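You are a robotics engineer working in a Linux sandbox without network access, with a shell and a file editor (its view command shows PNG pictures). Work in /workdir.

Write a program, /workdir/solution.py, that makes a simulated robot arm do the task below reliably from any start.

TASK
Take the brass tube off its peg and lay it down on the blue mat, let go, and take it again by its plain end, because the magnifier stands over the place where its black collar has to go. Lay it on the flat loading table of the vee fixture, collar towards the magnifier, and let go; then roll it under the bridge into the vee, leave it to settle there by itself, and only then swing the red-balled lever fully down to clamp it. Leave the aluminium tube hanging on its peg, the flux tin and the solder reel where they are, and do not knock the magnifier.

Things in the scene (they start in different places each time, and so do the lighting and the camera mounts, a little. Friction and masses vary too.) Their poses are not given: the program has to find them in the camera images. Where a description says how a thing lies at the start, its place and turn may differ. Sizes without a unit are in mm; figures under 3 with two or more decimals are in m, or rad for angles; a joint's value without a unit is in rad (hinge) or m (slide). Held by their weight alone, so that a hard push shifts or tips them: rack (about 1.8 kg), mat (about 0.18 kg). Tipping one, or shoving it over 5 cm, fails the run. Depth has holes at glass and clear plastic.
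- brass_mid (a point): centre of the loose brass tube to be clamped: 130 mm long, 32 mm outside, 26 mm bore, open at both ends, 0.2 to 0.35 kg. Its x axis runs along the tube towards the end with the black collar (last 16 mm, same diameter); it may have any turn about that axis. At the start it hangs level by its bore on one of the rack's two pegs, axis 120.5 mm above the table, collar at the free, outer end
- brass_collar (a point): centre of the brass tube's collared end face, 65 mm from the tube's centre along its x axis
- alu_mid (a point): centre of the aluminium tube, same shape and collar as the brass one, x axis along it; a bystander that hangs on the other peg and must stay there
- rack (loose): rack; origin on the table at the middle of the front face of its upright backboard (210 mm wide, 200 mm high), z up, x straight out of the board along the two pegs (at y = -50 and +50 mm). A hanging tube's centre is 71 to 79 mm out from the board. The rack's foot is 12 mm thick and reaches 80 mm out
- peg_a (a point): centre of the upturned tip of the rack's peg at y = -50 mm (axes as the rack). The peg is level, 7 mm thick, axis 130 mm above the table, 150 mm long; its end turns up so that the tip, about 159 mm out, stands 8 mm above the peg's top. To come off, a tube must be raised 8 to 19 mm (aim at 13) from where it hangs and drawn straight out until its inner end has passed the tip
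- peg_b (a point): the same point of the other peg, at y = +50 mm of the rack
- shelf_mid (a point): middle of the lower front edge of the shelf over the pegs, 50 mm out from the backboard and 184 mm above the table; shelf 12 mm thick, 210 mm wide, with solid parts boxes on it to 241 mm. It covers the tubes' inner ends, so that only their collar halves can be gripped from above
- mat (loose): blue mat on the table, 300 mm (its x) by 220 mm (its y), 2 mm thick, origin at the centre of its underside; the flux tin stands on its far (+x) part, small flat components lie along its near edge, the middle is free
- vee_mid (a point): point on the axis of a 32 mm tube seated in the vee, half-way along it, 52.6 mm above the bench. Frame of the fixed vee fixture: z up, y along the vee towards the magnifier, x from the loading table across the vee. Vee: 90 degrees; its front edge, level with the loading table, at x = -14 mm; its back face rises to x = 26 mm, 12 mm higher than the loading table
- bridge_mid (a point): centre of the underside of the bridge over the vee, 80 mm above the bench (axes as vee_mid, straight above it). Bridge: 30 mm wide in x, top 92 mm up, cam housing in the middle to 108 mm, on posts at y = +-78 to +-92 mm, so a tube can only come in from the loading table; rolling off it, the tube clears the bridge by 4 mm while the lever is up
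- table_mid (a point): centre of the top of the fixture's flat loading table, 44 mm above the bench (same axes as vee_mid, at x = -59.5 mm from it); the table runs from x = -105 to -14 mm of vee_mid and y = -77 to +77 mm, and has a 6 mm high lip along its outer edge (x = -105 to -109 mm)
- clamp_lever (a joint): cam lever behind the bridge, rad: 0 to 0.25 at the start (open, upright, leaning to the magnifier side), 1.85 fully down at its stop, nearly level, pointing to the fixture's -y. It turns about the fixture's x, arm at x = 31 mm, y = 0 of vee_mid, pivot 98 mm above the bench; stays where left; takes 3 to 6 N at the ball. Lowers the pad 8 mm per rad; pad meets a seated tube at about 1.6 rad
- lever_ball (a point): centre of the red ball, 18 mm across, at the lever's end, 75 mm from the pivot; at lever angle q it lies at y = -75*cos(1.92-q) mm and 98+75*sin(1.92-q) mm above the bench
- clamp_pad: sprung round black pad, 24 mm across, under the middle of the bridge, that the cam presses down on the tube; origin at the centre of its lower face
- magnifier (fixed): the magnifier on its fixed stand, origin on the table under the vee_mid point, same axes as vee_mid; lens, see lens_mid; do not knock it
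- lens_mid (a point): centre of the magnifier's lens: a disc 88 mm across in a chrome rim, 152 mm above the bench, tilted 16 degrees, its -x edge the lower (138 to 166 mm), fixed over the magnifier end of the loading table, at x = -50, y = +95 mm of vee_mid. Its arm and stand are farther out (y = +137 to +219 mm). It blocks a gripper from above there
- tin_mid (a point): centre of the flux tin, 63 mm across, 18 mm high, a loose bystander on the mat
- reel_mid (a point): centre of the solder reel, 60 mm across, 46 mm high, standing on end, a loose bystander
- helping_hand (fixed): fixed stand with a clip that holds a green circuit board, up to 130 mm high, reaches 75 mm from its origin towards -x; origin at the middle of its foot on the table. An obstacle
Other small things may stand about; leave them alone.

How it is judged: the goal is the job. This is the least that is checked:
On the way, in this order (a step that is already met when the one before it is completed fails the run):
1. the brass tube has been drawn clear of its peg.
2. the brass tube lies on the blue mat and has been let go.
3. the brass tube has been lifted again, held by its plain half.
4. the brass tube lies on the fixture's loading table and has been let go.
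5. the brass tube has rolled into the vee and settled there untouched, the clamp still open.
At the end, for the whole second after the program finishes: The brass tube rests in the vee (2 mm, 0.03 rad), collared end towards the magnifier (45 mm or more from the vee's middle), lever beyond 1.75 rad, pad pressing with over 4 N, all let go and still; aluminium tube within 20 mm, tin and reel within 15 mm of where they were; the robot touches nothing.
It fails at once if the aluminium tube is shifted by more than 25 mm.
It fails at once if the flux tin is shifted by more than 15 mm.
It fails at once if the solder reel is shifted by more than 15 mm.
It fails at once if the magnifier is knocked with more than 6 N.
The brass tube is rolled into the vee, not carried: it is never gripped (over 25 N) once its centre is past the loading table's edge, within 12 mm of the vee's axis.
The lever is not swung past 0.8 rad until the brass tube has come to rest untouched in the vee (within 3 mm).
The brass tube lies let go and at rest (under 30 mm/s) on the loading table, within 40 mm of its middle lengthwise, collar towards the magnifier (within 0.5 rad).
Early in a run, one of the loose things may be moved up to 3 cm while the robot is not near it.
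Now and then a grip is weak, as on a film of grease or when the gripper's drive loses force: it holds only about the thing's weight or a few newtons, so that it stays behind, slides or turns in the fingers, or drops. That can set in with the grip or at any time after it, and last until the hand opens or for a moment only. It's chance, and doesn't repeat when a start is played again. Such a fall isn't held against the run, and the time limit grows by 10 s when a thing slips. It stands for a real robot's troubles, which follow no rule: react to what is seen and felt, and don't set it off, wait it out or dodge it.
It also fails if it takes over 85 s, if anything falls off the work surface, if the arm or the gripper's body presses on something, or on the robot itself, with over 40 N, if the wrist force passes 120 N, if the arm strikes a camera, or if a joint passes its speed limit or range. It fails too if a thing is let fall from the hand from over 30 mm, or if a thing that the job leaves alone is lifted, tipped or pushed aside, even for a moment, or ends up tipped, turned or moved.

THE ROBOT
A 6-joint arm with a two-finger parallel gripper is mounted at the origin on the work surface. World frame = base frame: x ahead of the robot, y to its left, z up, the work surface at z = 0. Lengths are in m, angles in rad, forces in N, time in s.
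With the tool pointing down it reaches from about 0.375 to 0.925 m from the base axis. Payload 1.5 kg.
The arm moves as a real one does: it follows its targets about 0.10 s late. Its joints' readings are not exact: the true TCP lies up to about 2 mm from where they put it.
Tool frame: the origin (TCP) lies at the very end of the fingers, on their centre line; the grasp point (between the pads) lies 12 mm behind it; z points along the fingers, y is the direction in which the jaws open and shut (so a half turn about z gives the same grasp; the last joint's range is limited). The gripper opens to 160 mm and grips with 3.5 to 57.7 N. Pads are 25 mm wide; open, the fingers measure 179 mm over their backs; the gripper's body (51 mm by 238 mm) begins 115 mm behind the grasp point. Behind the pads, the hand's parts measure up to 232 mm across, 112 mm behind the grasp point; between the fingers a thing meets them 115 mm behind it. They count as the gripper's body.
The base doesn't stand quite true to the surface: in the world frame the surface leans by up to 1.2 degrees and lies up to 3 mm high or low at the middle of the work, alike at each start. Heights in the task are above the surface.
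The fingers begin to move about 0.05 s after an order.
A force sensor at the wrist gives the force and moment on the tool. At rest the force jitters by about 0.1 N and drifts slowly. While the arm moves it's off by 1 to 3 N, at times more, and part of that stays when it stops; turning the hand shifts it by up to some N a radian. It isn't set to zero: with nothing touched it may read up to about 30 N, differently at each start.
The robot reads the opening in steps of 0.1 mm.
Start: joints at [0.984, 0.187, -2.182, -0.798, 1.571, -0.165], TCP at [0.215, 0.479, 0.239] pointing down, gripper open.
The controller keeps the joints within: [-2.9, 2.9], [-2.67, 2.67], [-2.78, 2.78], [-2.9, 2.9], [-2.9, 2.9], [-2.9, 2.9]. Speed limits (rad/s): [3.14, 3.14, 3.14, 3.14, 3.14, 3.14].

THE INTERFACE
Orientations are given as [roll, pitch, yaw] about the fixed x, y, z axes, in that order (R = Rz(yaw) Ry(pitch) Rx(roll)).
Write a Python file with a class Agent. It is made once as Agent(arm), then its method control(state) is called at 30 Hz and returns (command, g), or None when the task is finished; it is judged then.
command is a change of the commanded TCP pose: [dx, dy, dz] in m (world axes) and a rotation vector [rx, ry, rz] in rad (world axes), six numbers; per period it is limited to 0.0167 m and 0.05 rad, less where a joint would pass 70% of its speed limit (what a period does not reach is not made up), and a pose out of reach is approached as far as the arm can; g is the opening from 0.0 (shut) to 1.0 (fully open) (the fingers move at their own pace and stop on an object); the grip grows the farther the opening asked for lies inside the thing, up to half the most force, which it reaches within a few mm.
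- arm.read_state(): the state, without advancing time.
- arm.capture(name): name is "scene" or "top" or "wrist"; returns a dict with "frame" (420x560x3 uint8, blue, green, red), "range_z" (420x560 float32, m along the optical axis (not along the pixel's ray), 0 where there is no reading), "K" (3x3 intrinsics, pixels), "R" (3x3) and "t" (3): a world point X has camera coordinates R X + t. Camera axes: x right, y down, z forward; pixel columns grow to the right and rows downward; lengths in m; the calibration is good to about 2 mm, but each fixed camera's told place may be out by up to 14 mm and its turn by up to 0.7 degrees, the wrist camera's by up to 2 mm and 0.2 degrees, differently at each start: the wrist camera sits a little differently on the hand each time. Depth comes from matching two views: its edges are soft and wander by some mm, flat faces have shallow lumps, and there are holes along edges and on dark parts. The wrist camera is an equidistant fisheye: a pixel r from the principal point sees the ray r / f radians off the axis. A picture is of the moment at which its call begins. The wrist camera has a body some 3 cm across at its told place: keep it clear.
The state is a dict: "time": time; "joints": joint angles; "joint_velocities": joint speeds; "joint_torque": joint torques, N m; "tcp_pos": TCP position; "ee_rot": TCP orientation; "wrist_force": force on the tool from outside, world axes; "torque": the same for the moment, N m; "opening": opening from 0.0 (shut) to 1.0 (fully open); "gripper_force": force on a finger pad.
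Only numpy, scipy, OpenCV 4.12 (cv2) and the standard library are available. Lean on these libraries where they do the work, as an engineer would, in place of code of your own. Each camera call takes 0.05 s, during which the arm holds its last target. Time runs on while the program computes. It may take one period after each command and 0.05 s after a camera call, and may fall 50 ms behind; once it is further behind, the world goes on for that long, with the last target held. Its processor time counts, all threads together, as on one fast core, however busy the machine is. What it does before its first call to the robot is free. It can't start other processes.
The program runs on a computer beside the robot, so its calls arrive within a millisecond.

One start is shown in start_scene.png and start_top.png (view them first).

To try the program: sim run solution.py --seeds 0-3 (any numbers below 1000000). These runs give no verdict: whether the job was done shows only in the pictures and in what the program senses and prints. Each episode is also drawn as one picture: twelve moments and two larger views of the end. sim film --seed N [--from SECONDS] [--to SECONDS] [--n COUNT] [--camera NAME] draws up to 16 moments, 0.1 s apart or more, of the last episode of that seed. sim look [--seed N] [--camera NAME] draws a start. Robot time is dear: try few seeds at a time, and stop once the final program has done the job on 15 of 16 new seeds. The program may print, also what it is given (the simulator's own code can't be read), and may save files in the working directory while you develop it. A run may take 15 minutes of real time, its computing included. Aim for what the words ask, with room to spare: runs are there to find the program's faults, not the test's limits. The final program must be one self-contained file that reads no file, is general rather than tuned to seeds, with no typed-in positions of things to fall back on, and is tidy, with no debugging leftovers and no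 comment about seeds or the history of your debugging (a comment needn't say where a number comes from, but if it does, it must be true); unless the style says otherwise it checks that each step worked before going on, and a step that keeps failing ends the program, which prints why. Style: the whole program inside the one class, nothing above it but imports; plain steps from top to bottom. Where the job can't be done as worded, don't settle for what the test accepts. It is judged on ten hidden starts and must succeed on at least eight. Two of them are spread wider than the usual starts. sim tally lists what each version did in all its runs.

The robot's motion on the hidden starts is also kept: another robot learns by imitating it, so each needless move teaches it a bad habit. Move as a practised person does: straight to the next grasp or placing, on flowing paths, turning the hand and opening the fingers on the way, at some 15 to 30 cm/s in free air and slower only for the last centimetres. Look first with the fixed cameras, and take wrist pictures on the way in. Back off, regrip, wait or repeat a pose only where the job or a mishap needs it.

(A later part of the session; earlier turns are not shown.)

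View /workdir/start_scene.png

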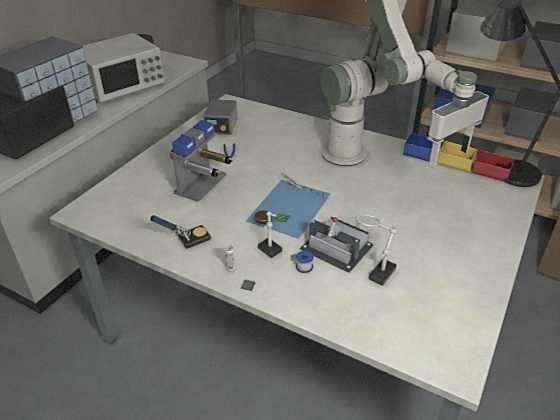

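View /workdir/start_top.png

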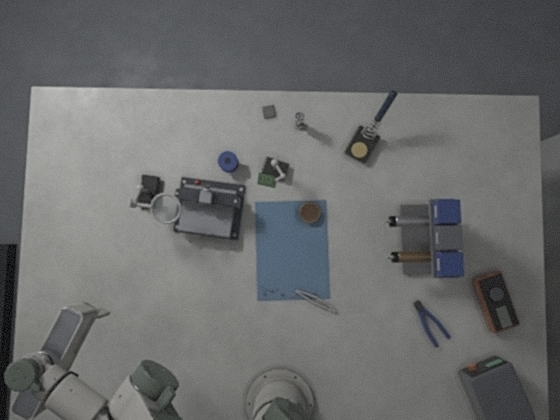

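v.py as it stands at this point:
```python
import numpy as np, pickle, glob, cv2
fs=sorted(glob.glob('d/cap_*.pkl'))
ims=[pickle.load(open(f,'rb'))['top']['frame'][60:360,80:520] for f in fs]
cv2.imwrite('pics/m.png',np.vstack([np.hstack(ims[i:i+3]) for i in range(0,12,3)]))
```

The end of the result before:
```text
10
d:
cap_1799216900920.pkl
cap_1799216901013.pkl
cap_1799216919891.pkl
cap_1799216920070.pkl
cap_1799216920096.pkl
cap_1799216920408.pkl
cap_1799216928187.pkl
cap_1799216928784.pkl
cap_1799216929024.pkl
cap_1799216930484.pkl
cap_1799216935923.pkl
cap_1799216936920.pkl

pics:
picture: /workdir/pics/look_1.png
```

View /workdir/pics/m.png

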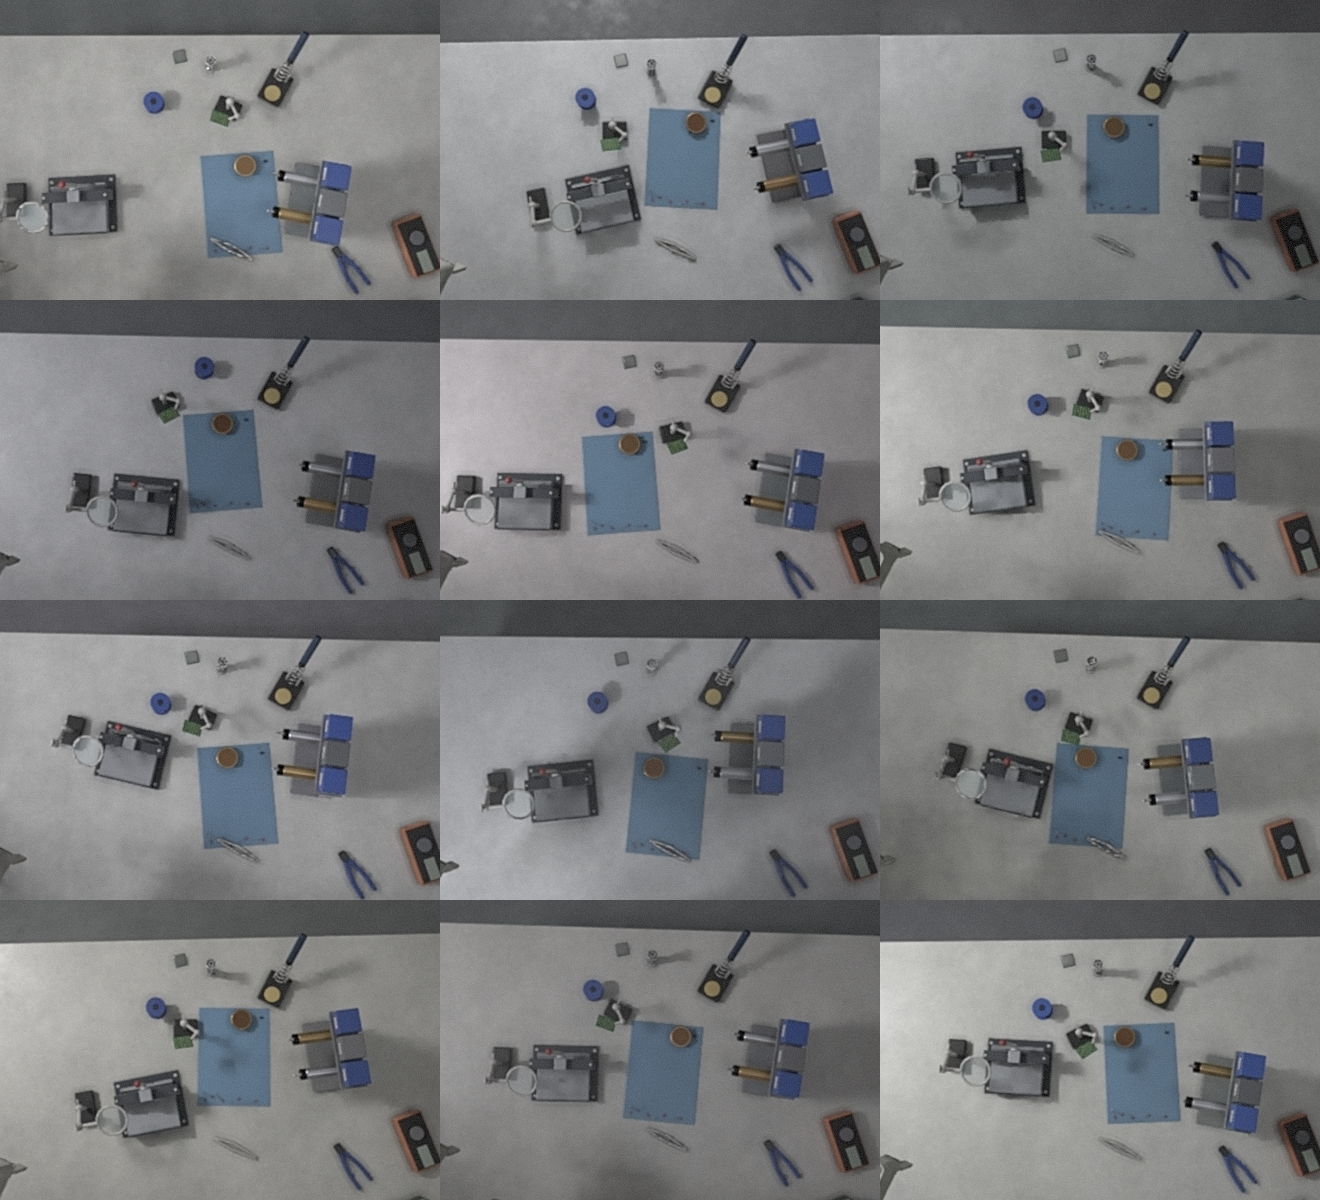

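```bash
cd /workdir; cat > u.py <<'E'
import numpy as np, pickle, glob, cv2
def cloud(c,fish=False):
    K=c['K'];h,w=c['range_z'].shape
    u,v=np.meshgrid(np.arange(w),np.arange(h))
    x=(u-K[0,2])/K[0,0];y=(v-K[1,2])/K[1,1]
    if fish:
        r=np.hypot(x,y)+1e-9;s=np.tan(r)/r;x=x*s;y=y*s
    z=c['range_z']
    P=np.stack([x*z,y*z,z],-1)
    return (P-c['t'])@c['R']
def hm(z,valid,lo,hi):
    im=cv2.applyColorMap(np.clip((z-lo)/(hi-lo)*255,0,255).astype(np.uint8),cv2.COLORMAP_TURBO)
    im[~valid]=0
    return im
E
cat > v.py <<'E'
from u import *
fs=sorted(glob.glob('d/cap_*.pkl'))
d=pickle.load(open(fs[1],'rb'))
c=d['top'];P=cloud(c)
a=cv2.resize(c['frame'][100:300,140:500],None,fx=4,fy=4,interpolation=cv2.INTER_CUBIC)
b=cv2.resize(hm(P[...,2],c['range_z']>0,-.02,.25)[100:300,140:500],None,fx=4,fy=4,interpolation=cv2.INTER_NEAREST)
cv2.imwrite('pics/m.png',np.vstack([a,b]))
c=d['wrist'];P=cloud(c,True)
c2=d['scene'];P2=cloud(c2)
cv2.imwrite('pics/m2.png',np.vstack([np.hstack([c['frame'],hm(P[...,2],c['range_z']>0,-.02,.02)]),np.hstack([c2['frame'],hm(P2[...,2],c2['range_z']>0,-.02,.25)])]))
print(np.std((d['top']['range_z']-d['top2']['range_z'])[250:300,100:150]))
E
python3 v.py
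```

View /workdir/pics/m.png

View /workdir/pics/m2.png

View /workdir/pics/look_1.png

```text
0.13068715
```

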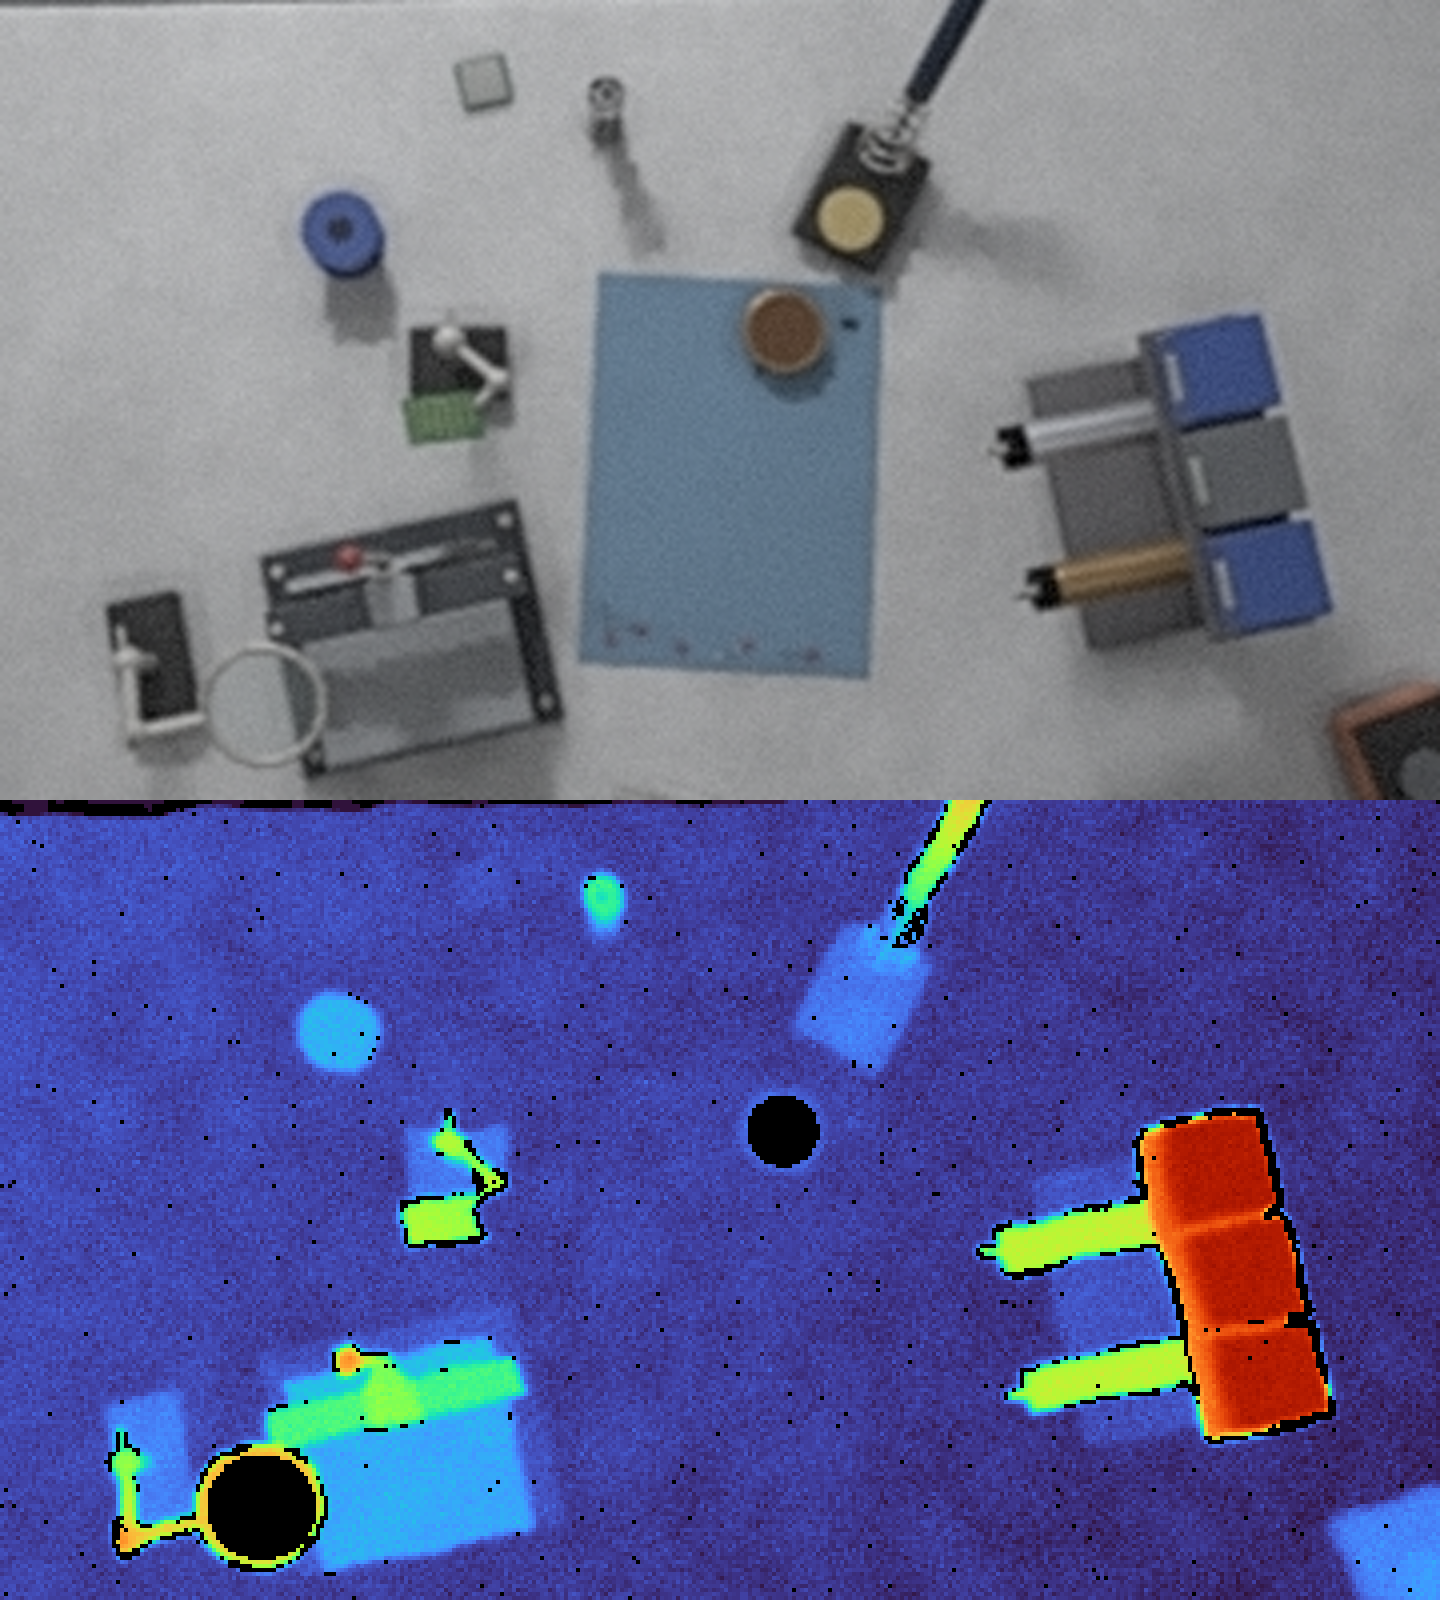

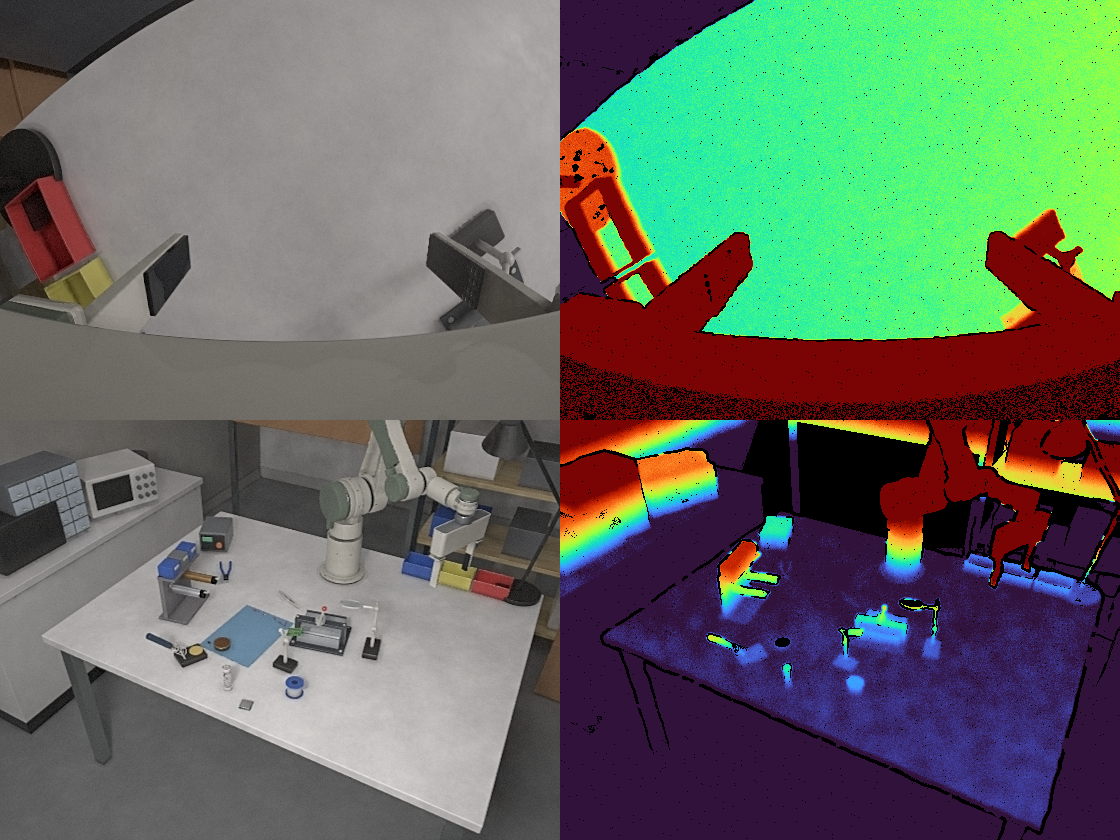

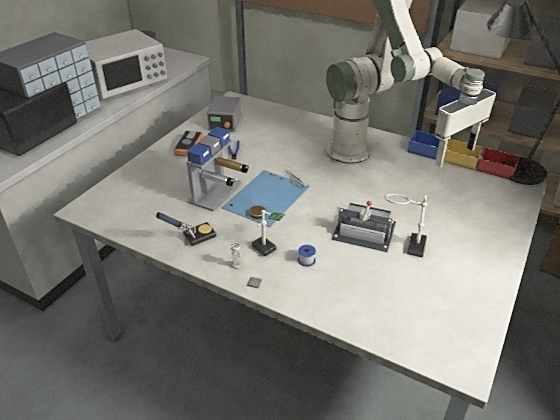

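```bash
cd /workdir; cat > v.py <<'E'
from u import *
fs=sorted(glob.glob('d/cap_*.pkl'))
np.set_printoptions(precision=4,suppress=True,linewidth=160)
def plane(P):
    A=np.c_[P[:,:2],np.ones(len(P))];k=np.abs(P[:,2])<.04
    for tol in(.012,.006,.004,.003):
        c=np.linalg.lstsq(A[k],P[k,2],rcond=None)[0];r=P[:,2]-A@c;k=np.abs(r)<tol
    return c,r[k].std()
for f in fs:
    d=pickle.load(open(f,'rb'))
    c=d['wrist'];P=cloud(c,True);cw=plane(P[c['range_z']>0][::7])
    c=d['top'];P=cloud(c);ok=(c['range_z']>0)&(P[...,0]>.2)&(P[...,0]<1)&(abs(P[...,1])<.6);ct=plane(P[ok][::5])
    z=P[...,2]-(P[...,0]*ct[0][0]+P[...,1]*ct[0][1]+ct[0][2])
    hsv=cv2.cvtColor(cv2.blur(c['frame'],(3,3)),cv2.COLOR_BGR2HSV)
    b=ok&(z>.11)&(z<.145)&(hsv[...,0]>8)&(hsv[...,0]<30)&(hsv[...,1]>70)
    m=ok&(abs(z)<.012)&(hsv[...,0]>92)&(hsv[...,0]<115)&(hsv[...,1]>55)
    print(cw[0],'%.4f'%cw[1],ct[0],'%.4f'%ct[1],b.sum(),np.median(P[b],0),np.median(hsv[b],0),m.sum(),np.median(P[m],0)[:2],np.median(hsv[m],0))
# finger geometry in the tool frame
from scipy.spatial.transform import Rotation as Ro
c=d['wrist'];P=cloud(c,True)[c['range_z']>0];st=d['st'];R=Ro.from_euler('xyz',st['ee_rot']).as_matrix()
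Q=(P-st['tcp_pos'])@R*1000
print('cam',(-c['R'].T@c['t']-st['tcp_pos'])@R)
for z in range(5,-130,-10):
    k=(abs(Q[:,2]-z)<5)&(Q[:,1]>0)&(abs(Q[:,0])<60)&(Q[:,1]<130)
    if k.sum()>5: print(z,k.sum(),np.percentile(Q[k,0],[2,98]),np.percentile(Q[k,1],[2,50,98]))
E
python3 v.py
```

```text
[ 0.0037 -0.0009 -0.0022] 0.0009 [0.0062 0.0019 0.0029] 0.0016 285 [ 0.4071 -0.26    0.1391] [ 19.  88. 119.] 6311 [ 0.4298 -0.1304] [105.  75. 144.]
[ 0.0054 -0.0018 -0.0042] 0.0009 [ 0.0069  0.01   -0.0071] 0.0016 303 [ 0.4732 -0.3686  0.1245] [ 16.  92. 104.] 6344 [ 0.5429 -0.1085] [104.  77. 136.]
[ 0.0067 -0.0013 -0.0071] 0.0009 [ 0.0091 -0.0001 -0.0137] 0.0016 270 [ 0.5331 -0.3755  0.1256] [19. 88. 79.] 6491 [ 0.5252 -0.1457] [105.  81. 114.]
[ 0.0078 -0.002  -0.0058] 0.0009 [0.0138 0.0021 0.0007] 0.0016 281 [ 0.4434 -0.3378  0.1398] [17. 90. 86.] 6356 [ 0.559  -0.0777] [105.  81. 112.]
[ 0.0056 -0.0024 -0.0055] 0.0009 [ 0.005   0.0009 -0.0157] 0.0017 285 [ 0.4337 -0.3378  0.1212] [18. 90. 89.] 6310 [0.4785 0.0775] [105.  77. 135.]
[ 0.0046 -0.0017 -0.0033] 0.0009 [ 0.0065 -0.0081 -0.0017] 0.0016 252 [ 0.4862 -0.2881  0.1375] [18. 88. 91.] 6193 [ 0.4434 -0.1674] [105.  76. 134.]
[ 0.0064 -0.0035 -0.0048] 0.0009 [ 0.0178 -0.0011 -0.0131] 0.0016 268 [ 0.5265 -0.2569  0.1308] [ 18.   86.  109.5] 6582 [ 0.4488 -0.113 ] [105.  79. 135.]
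[ 0.0051 -0.0019 -0.0038] 0.0009 [ 0.0112 -0.0087 -0.0051] 0.0017 123 [ 0.6229 -0.2767  0.1384] [18. 74. 92.] 6067 [ 0.4236 -0.1104] [105.  72. 114.]
[ 0.0077 -0.0027 -0.0047] 0.0009 [ 0.0095 -0.001  -0.0016] 0.0016 270 [ 0.5515 -0.2584  0.1371] [19.  88.5 92. ] 6343 [ 0.4436 -0.0593] [104.  76. 113.]
[ 0.0079  0.0003 -0.005 ] 0.0009 [ 0.0116 -0.0013 -0.0084] 0.0016 288 [ 0.6229 -0.3173  0.1342] [18. 89. 92.] 6256 [ 0.5735 -0.0976] [104.  77. 133.]
[ 0.005  -0.0007 -0.0059] 0.0009 [ 0.0068  0.0093 -0.0067] 0.0016 266 [ 0.4997 -0.3278  0.1267] [17. 88. 95.] 6194 [ 0.4858 -0.0766] [105.  74. 118.]
[ 0.0088 -0.0031 -0.0053] 0.0009 [ 0.0031 -0.0013 -0.0011] 0.0016 268 [ 0.5098 -0.3609  0.1364] [19.  90.  92.5] 6320 [ 0.4942 -0.1841] [104.  76. 128.]
cam [ 0.0671 -0.0172 -0.1979]
5 44 [-17.1375   9.5586] [ 82.9547  85.3066 109.2778]
-5 188 [-16.5845  11.2646] [80.581  81.7022 99.1488]
-15 276 [-14.8348  11.1422] [79.961  81.311  92.3357]
-25 323 [-17.7349  11.1384] [80.1386 81.4645 98.1266]
-35 352 [-19.2202  11.0224] [ 80.1089  81.3836 102.005 ]
-45 348 [-18.2839  11.3645] [79.7473 81.175  98.3227]
-55 451 [-12.7335  11.2585] [79.7491 81.1403 96.5616]
-65 650 [-13.4356  11.1887] [79.9242 82.095  94.0023]
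-75 608 [-15.045   11.2057] [82.2381 83.6066 90.0063]
-85 637 [-10.5404  11.4613] [82.2135 83.5427 92.2309]
-95 584 [-5.4456 11.3095] [45.2983 83.4798 96.9136]
-105 446 [ 1.1711 11.64  ] [61.0525 83.5801 93.0735]
-115 235 [ 7.0869 17.9689] [19.5296 83.6014 89.1522]
-125 158 [13.8979 19.8147] [ 1.8352 35.8097 83.1842]
```

```bash
cd /workdir; cat > cap2.py <<'E'
import numpy as np, pickle, time, os, cv2
from scipy.spatial.transform import Rotation as Ro
class Agent:
    def __init__(s, arm): s.arm=arm; s.g=s.run(); s.log=[]; s.pics=[]
    def control(s, st):
        s.st=st; s.log.append(dict(st))
        try: r=next(s.g); s.log[-1]['cmd']=s.cmd.copy(); return r
        except StopIteration:
            pickle.dump((s.log,s.pics),open('/workdir/d/c2_%d.pkl'%(time.time()*1000),'wb')); return None
    def pic(s,n):
        c=s.arm.capture(n); c['name']=n; c['st']=s.st; s.pics.append(c); return c
    def tick(s):
        s.h=s.h[1:]+[s.raw.copy()]; new=np.mean(s.h,0); d=new-s.cmd; s.cmd=new
        return [d[0],d[1],d[2],0,0,d[3]], s.op
    def go(s,p,v):
        p=np.array(p); a=s.raw.copy(); n=int(max(np.linalg.norm(p[:3]-a[:3])/v,abs(p[3]-a[3]))*30)+1
        for i in range(n): s.raw=a+(p-a)*(i+1)/n; yield s.tick()
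    def wait(s,n):
        for i in range(n): yield s.tick()
    def run(s):
        s.op=.4
        s.raw=np.r_[s.st['tcp_pos'],s.st['ee_rot'][2]]; s.cmd=s.raw.copy(); s.h=[s.cmd]*9
        s.pic('wrist'); c=s.pic('top')
        K=c['K'];u,v=np.meshgrid(np.arange(560),np.arange(420));z=c['range_z']
        P=(np.stack([(u-K[0,2])/K[0,0]*z,(v-K[1,2])/K[1,1]*z,z],-1)-c['t'])@c['R']
        hsv=cv2.cvtColor(cv2.blur(c['frame'],(3,3)),cv2.COLOR_BGR2HSV);z=P[...,2]
        b=(P[...,0]>.3)&(P[...,0]<.9)&(abs(P[...,1])<.6)&(z>.1)&(z<.155)&(hsv[...,0]>8)&(hsv[...,0]<30)&(hsv[...,1]>70)
        t=np.median(P[b],0)
        yield from s.go([.4,.3,.25,1.4],.28); s.pic('wrist')
        yield from s.go([.43,.2,.25,1.5],.28); s.pic('wrist')
        yield from s.go([.45,0,.25,1.57],.28); s.pic('wrist')
        yield from s.go([t[0],t[1]+.09,.22,1.57],.28); s.pic('wrist')
        yield from s.go([t[0],t[1]+.03,.19,1.57],.2); s.pic('wrist')
        yield from s.wait(20); s.pic('wrist')
        s.op=0
        yield from s.wait(20); s.pic('wrist')
E
sim run cap2.py --seeds 1,7 2>&1 | tail; ls d pics
```

```text
seed 1: ran (6.55 s)
  peaks (forces smoothed over 0.04 s; joint_speed as a share of its limit): {'wrist_N': 3.67, 'joint_speed': 0.26}
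seed 7: ran (6.22 s)
  peaks (forces smoothed over 0.04 s; joint_speed as a share of its limit): {'wrist_N': 3.67, 'joint_speed': 0.26}
seed 1 drawn, picture: /workdir/pics/film_14_1.png
seed 7 drawn, picture: /workdir/pics/film_14_7.png
2 run
d:
c2_1799217198634.pkl
c2_1799217199188.pkl
cap_1799216900920.pkl
cap_1799216901013.pkl
cap_1799216919891.pkl
cap_1799216920070.pkl
cap_1799216920096.pkl
cap_1799216920408.pkl
cap_1799216928187.pkl
cap_1799216928784.pkl
cap_1799216929024.pkl
cap_1799216930484.pkl
cap_1799216935923.pkl
cap_1799216936920.pkl

pics:
film_14_1.png
film_14_7.png
look_1.png
m.png
m2.png
```

```bash
cd /workdir; cat > v.py <<'E'
from u import *
np.set_printoptions(precision=4,suppress=True,linewidth=160)
log,pics=pickle.load(open(sorted(glob.glob('d/c2_*'))[0],'rb'))
rows=[]
for c in [pics[i] for i in (2,3,4,5,6,8)]:
    P=cloud(c,True);rows.append(np.hstack([c['frame'],hm(P[...,2],c['range_z']>0,-.02,.25)]))
cv2.imwrite('pics/m.png',np.vstack(rows[:3]));cv2.imwrite('pics/m2.png',np.vstack(rows[3:]))
for l in log[::4]:
    print('%.3f'%l['time'],(l['tcp_pos']-l.get('cmd',np.zeros(4))[:3])*1000,l['ee_rot'],np.round(l['wrist_force'],1),np.round(l['torque'],3),'%.3f %.1f'%(l['opening'],l['gripper_force']))
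E
python3 v.py
```

View /workdir/pics/m.png

View /workdir/pics/m2.png

View /workdir/pics/film_14_1.png

```text
0.000 [-0.7378  0.7047 -0.0505] [-3.1406  0.0059  1.1489] [ 1.4 -4.6  0.5] [-0.094 -0.032 -0.005] 1.000 0.0
0.233 [-9.8494  9.887  -0.2305] [-3.14    0.0048  1.1543] [ 0.  -4.   0.4] [-0.006  0.082 -0.007] 0.940 0.0
0.367 [-20.2324  20.879   -0.2968] [-3.1405  0.0022  1.1713] [ 0.2 -3.5 -0.3] [-0.023  0.055 -0.001] 0.779 0.0
0.500 [-24.0224  24.6194  -0.4525] [-3.1409  0.0018  1.2006] [ 0.3 -4.3  0.9] [-0.081 -0.013  0.003] 0.611 0.0
0.633 [-23.416   24.8174   0.1953] [ 3.1415 -0.0002  1.234 ] [ 0.8 -4.5 -0.9] [-0.101 -0.023  0.005] 0.444 0.0
0.767 [-23.2838  24.6609   0.2674] [ 3.1414 -0.0002  1.2692] [ 1.7 -5.5  0.1] [-0.094 -0.025  0.003] 0.402 0.0
0.900 [-23.2522  24.638    0.3169] [ 3.1413 -0.0003  1.3049] [ 0.9 -4.3 -0.2] [-0.108 -0.023  0.004] 0.400 0.0
1.033 [-23.6372  24.3143  -0.4939] [-3.1405  0.0012  1.3408] [ 0.1 -6.4  0.5] [-0.104  0.001  0.019] 0.400 0.0
1.217 [-17.4409  26.6875   0.7542] [-3.1409 -0.0007  1.3795] [ 2.6 -3.7 -0.1] [-0.027  0.021  0.017] 0.400 0.0
1.350 [-10.5398  30.849    1.4789] [ 3.1414 -0.0002  1.4119] [ 1.  -4.4  0.7] [-0.074 -0.107  0.023] 0.400 0.0
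1.483 [-8.0891 31.7943  1.5882] [-3.1406  0.0005  1.445 ] [ 1.8 -3.7  1. ] [-0.115 -0.037  0.012] 0.400 0.0
1.667 [-6.0331 31.9329  1.7558] [-3.1404 -0.0001  1.4795] [-0.5 -5.   1.7] [-0.076 -0.037  0.014] 0.400 0.0
1.800 [-3.7474 34.2725  1.6536] [-3.1403  0.0002  1.5021] [ 1.7 -7.   1.9] [-0.092 -0.048  0.023] 0.400 0.0
1.933 [-2.7794 34.6022  1.7648] [-3.1406  0.      1.5174] [ 2.9 -2.7 -1.3] [-0.104 -0.045  0.02 ] 0.400 0.0
2.067 [-2.819  34.6301  1.9127] [-3.1409 -0.0001  1.5303] [ 2.2 -4.5 -0.2] [-0.105 -0.018  0.024] 0.400 0.0
2.200 [-2.773  34.6623  2.0148] [-3.1412 -0.0002  1.543 ] [ 0.4 -4.7 -0.8] [-0.103 -0.021  0.029] 0.400 0.0
2.383 [-3.9125 27.7141  2.9567] [-3.1414 -0.0001  1.5546] [ 2.4 -2.  -0. ] [ 0.077 -0.061  0.024] 0.400 0.0
2.517 [-9.7177 32.8843  5.3225] [ 3.1415 -0.0004  1.5665] [ 1.3 -3.7  0.2] [-0.049  0.034  0.026] 0.400 0.0
2.650 [-12.9242  31.366    7.4955] [3.1409 0.0001 1.5693] [ 0.8 -4.7  1.2] [-0.1    0.016  0.023] 0.400 0.0
2.783 [-13.4234  31.1283   7.1331] [-3.1407 -0.0004  1.5697] [ 1.7 -4.   0.6] [-0.094 -0.02   0.023] 0.400 0.0
2.917 [-13.4766  31.1995   6.6851] [-3.1396 -0.0008  1.5698] [-0.5 -4.3 -0.1] [-0.096 -0.031  0.024] 0.400 0.0
3.100 [-7.9172 19.53    4.8521] [-3.1383  0.0005  1.5658] [ 3.6 -9.7 -1.4] [-0.487 -0.195  0.014] 0.400 0.0
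3.233 [-6.3103 26.6912  9.1964] [-3.141  -0.0006  1.5716] [ 1.5 -6.1  0.6] [-0.18  -0.016  0.024] 0.400 0.0
3.367 [-0.2862 22.6851 11.324 ] [-3.1415 -0.0002  1.571 ] [ 1.8 -5.7  2. ] [-0.178 -0.062  0.029] 0.400 0.0
3.550 [-0.9747 14.3396  5.8138] [-3.1363 -0.002   1.5684] [-0.1 -4.8 -1.2] [-0.203  0.095  0.023] 0.400 0.0
3.683 [0.7574 9.0874 5.4188] [3.1416 0.0006 1.57  ] [ 1.1 -6.   0.9] [-0.237  0.002  0.025] 0.400 0.0
3.817 [0.2417 2.1162 0.8727] [-3.1396 -0.0009  1.569 ] [ 1.1 -5.4 -0.3] [-0.196 -0.019  0.03 ] 0.400 0.0
3.950 [0.9528 1.6352 1.2858] [ 3.1414 -0.0002  1.5704] [ 1.3 -4.5  0.9] [-0.087 -0.051  0.027] 0.400 0.0
4.083 [0.9367 1.6457 1.2146] [ 3.1415 -0.0002  1.5705] [ 1.3 -4.   0.3] [-0.077 -0.033  0.026] 0.400 0.0
4.267 [0.9138 1.521  1.239 ] [ 3.1415 -0.0001  1.5703] [ 1.1 -4.5  0.6] [-0.116 -0.018  0.021] 0.395 0.0
4.400 [0.8618 1.5848 1.1606] [-3.1415 -0.0002  1.5704] [ 1.3 -4.7  0.2] [-0.096 -0.008  0.023] 0.263 0.0
4.533 [0.8644 1.5861 1.1703] [-3.1415 -0.0002  1.5704] [ 1.  -4.4  0.5] [-0.09  -0.016  0.027] 0.096 0.0
4.667 [0.894  1.5704 1.2   ] [ 3.1416 -0.0002  1.5704] [ 1.1 -4.6  0.5] [-0.093 -0.024  0.02 ] 0.007 0.0
4.800 [0.9046 1.5609 1.2125] [ 3.1415 -0.0001  1.5704] [ 1.1 -4.3  0.7] [-0.099 -0.027  0.026] 0.003 0.0
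```

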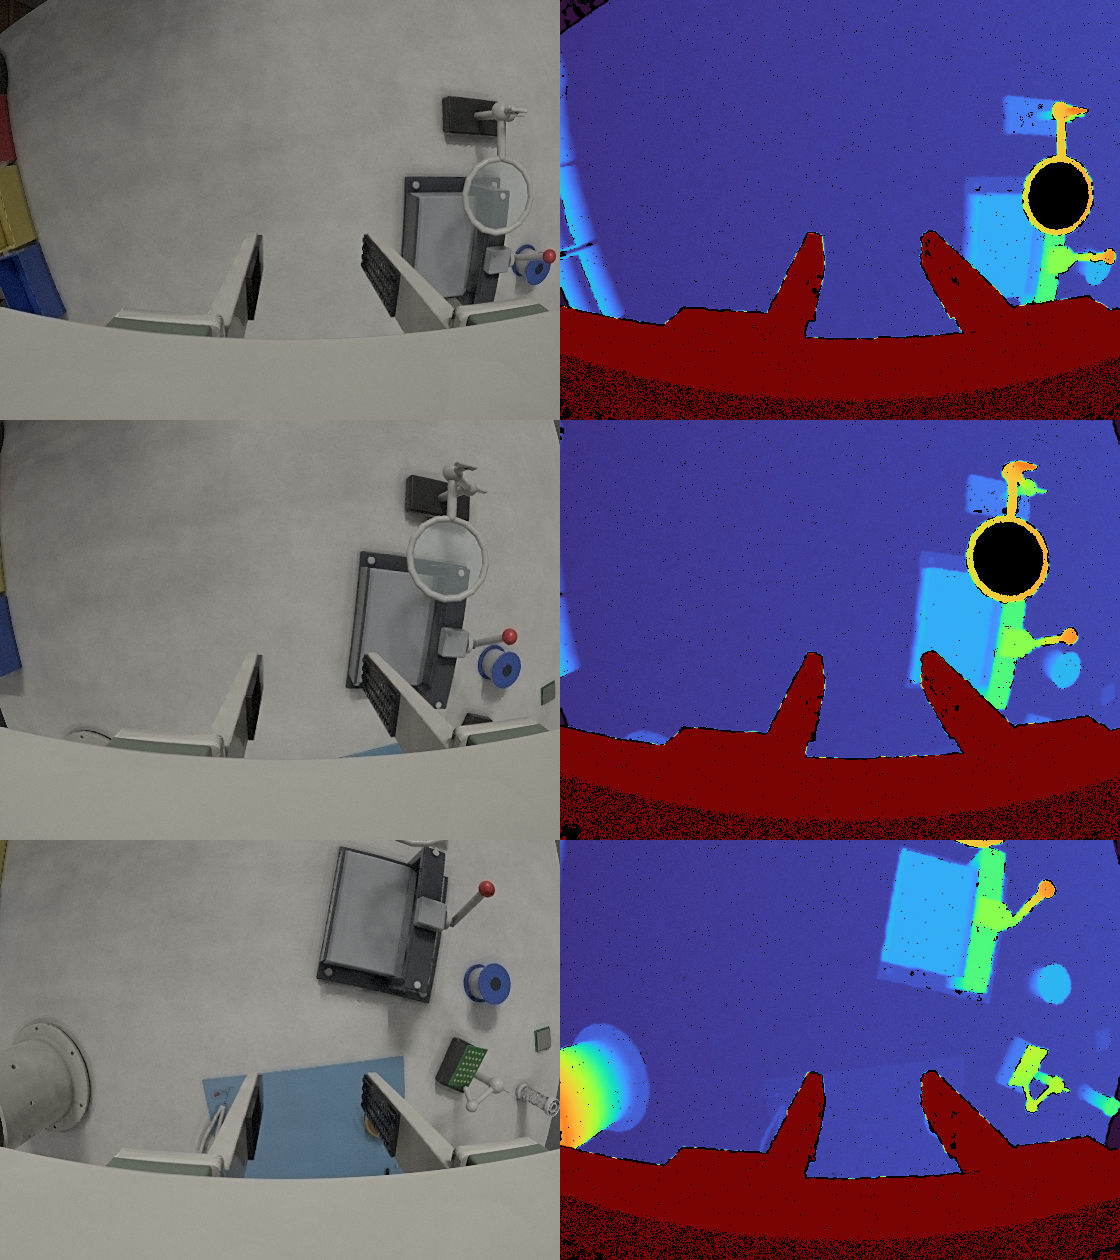

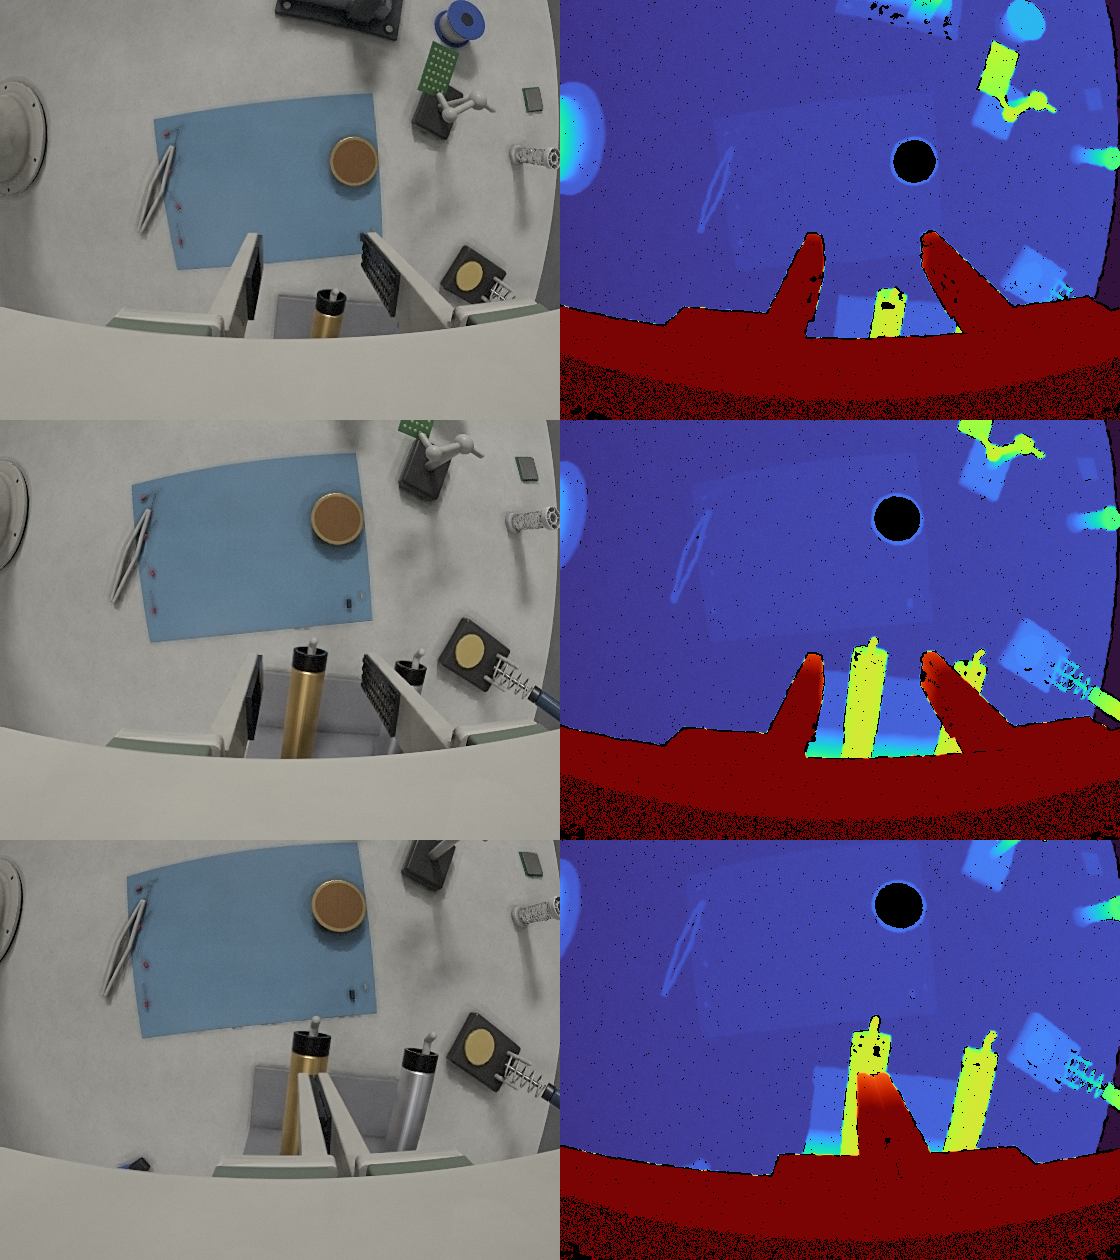

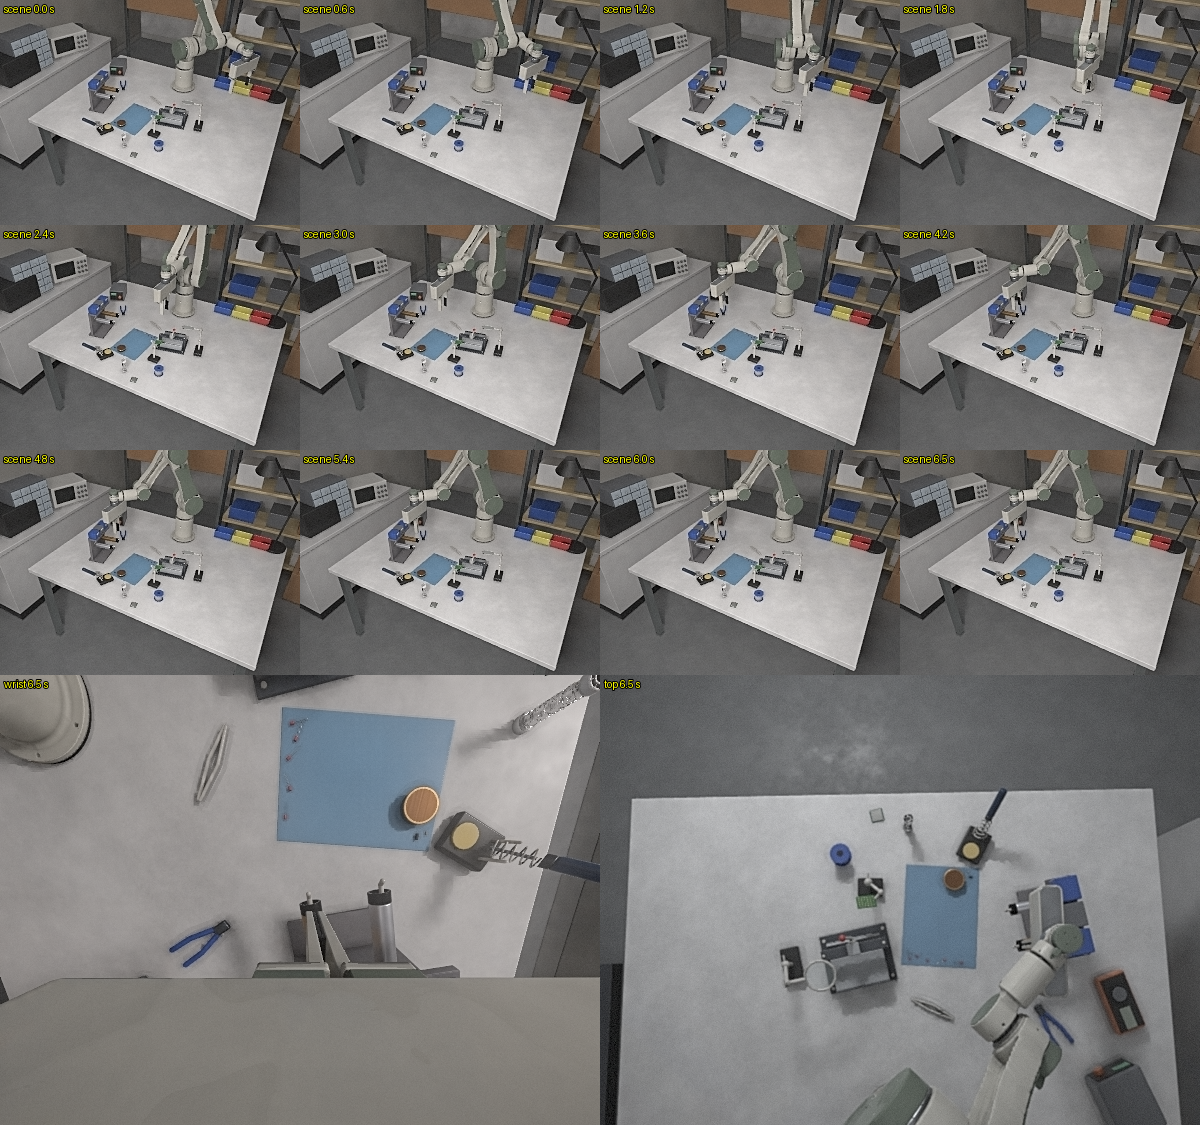

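```bash
cd /workdir; cat > v.py <<'E'
from u import *
from scipy.optimize import least_squares
np.set_printoptions(precision=4,suppress=True,linewidth=160)
L=[]
for f in sorted(glob.glob('d/c2_*')): L+=pickle.load(open(f,'rb'))[0]
q=np.array([l['joints'] for l in L]);p=np.array([l['tcp_pos'] for l in L])
r=p[:,0]*np.cos(q[:,0])+p[:,1]*np.sin(q[:,0]);s=-p[:,0]*np.sin(q[:,0])+p[:,1]*np.cos(q[:,0])
for i in range(0,130,12): print(q[i],r[i],s[i],p[i,2])
log,pics=pickle.load(open(sorted(glob.glob('d/c2_*'))[0],'rb'))
out=[]
for c in pics[3:5]:
    P=cloud(c,True);ok=(c['range_z']>0)&(P[...,2]<.22)
    Q=P[ok];z=Q[:,2]-(.0065*Q[:,0]-.002*Q[:,1]-.005);o=np.argsort(z);Q=Q[o];z=z[o];col=c['frame'][ok][o]
    im=np.zeros((700,700,3),np.uint8);im2=im.copy()
    cm=hm(z[:,None],np.ones((len(z),1),bool),0,.19)[:,0]
    for (x,y,_),k,k2 in zip(Q,cm,col):
        a=(int((.42-y)*2000),int((.75-x)*2000));cv2.circle(im,a,1,k.tolist(),-1);cv2.circle(im2,a,2,k2.tolist(),-1)
    out.append(np.hstack([im,im2]))
cv2.imwrite('pics/m.png',np.vstack(out))
E
python3 v.py
```

View /workdir/pics/m.png

```text
[ 0.9837  0.187  -2.1816 -0.7919  1.5708 -0.1652] 0.5161943572748996 0.08632313607239883 0.23726383017828995
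[ 0.8894  0.1519 -2.2153 -0.7945  1.5709 -0.3112] 0.5030711101271691 0.0863546277953389 0.24090513319157564
[ 0.6656  0.1055 -2.2479 -0.7831  1.5708 -0.6394] 0.4876562466225822 0.08632732223437048 0.24713286338509827
[ 0.4484  0.0962 -2.2406 -0.7661  1.5708 -0.9635] 0.48758968175625483 0.08634069592416296 0.25147889423621456
[ 0.2284  0.0396 -2.3018 -0.7694  1.571  -1.2737] 0.462361507114776 0.08637712496360872 0.2516536073080948
[-0.0142 -0.0103 -2.3523 -0.7708  1.571  -1.5571] 0.4415010447903952 0.08638546696066327 0.25201481512038315
[-0.2413  0.0321 -2.329  -0.791   1.5708 -1.8107] 0.45513480541796447 0.08633504807045302 0.24749547968974828
[-0.4177  0.2154 -2.1893 -0.831   1.569  -1.9834] 0.5199717220668753 0.08582973158175823 0.22727636047034935
[-0.5259  0.3437 -2.1137 -0.8809  1.5699 -2.0943] 0.5576819940000972 0.08608820308808798 0.20035930388558235
[-0.5579  0.3806 -2.0995 -0.9094  1.571  -2.1282] 0.5678193816263277 0.0863975764700961 0.19128576554209134
[-0.558   0.3808 -2.0996 -0.9093  1.5709 -2.1284] 0.567759024704101 0.08637099701771744 0.19116064069467792
```

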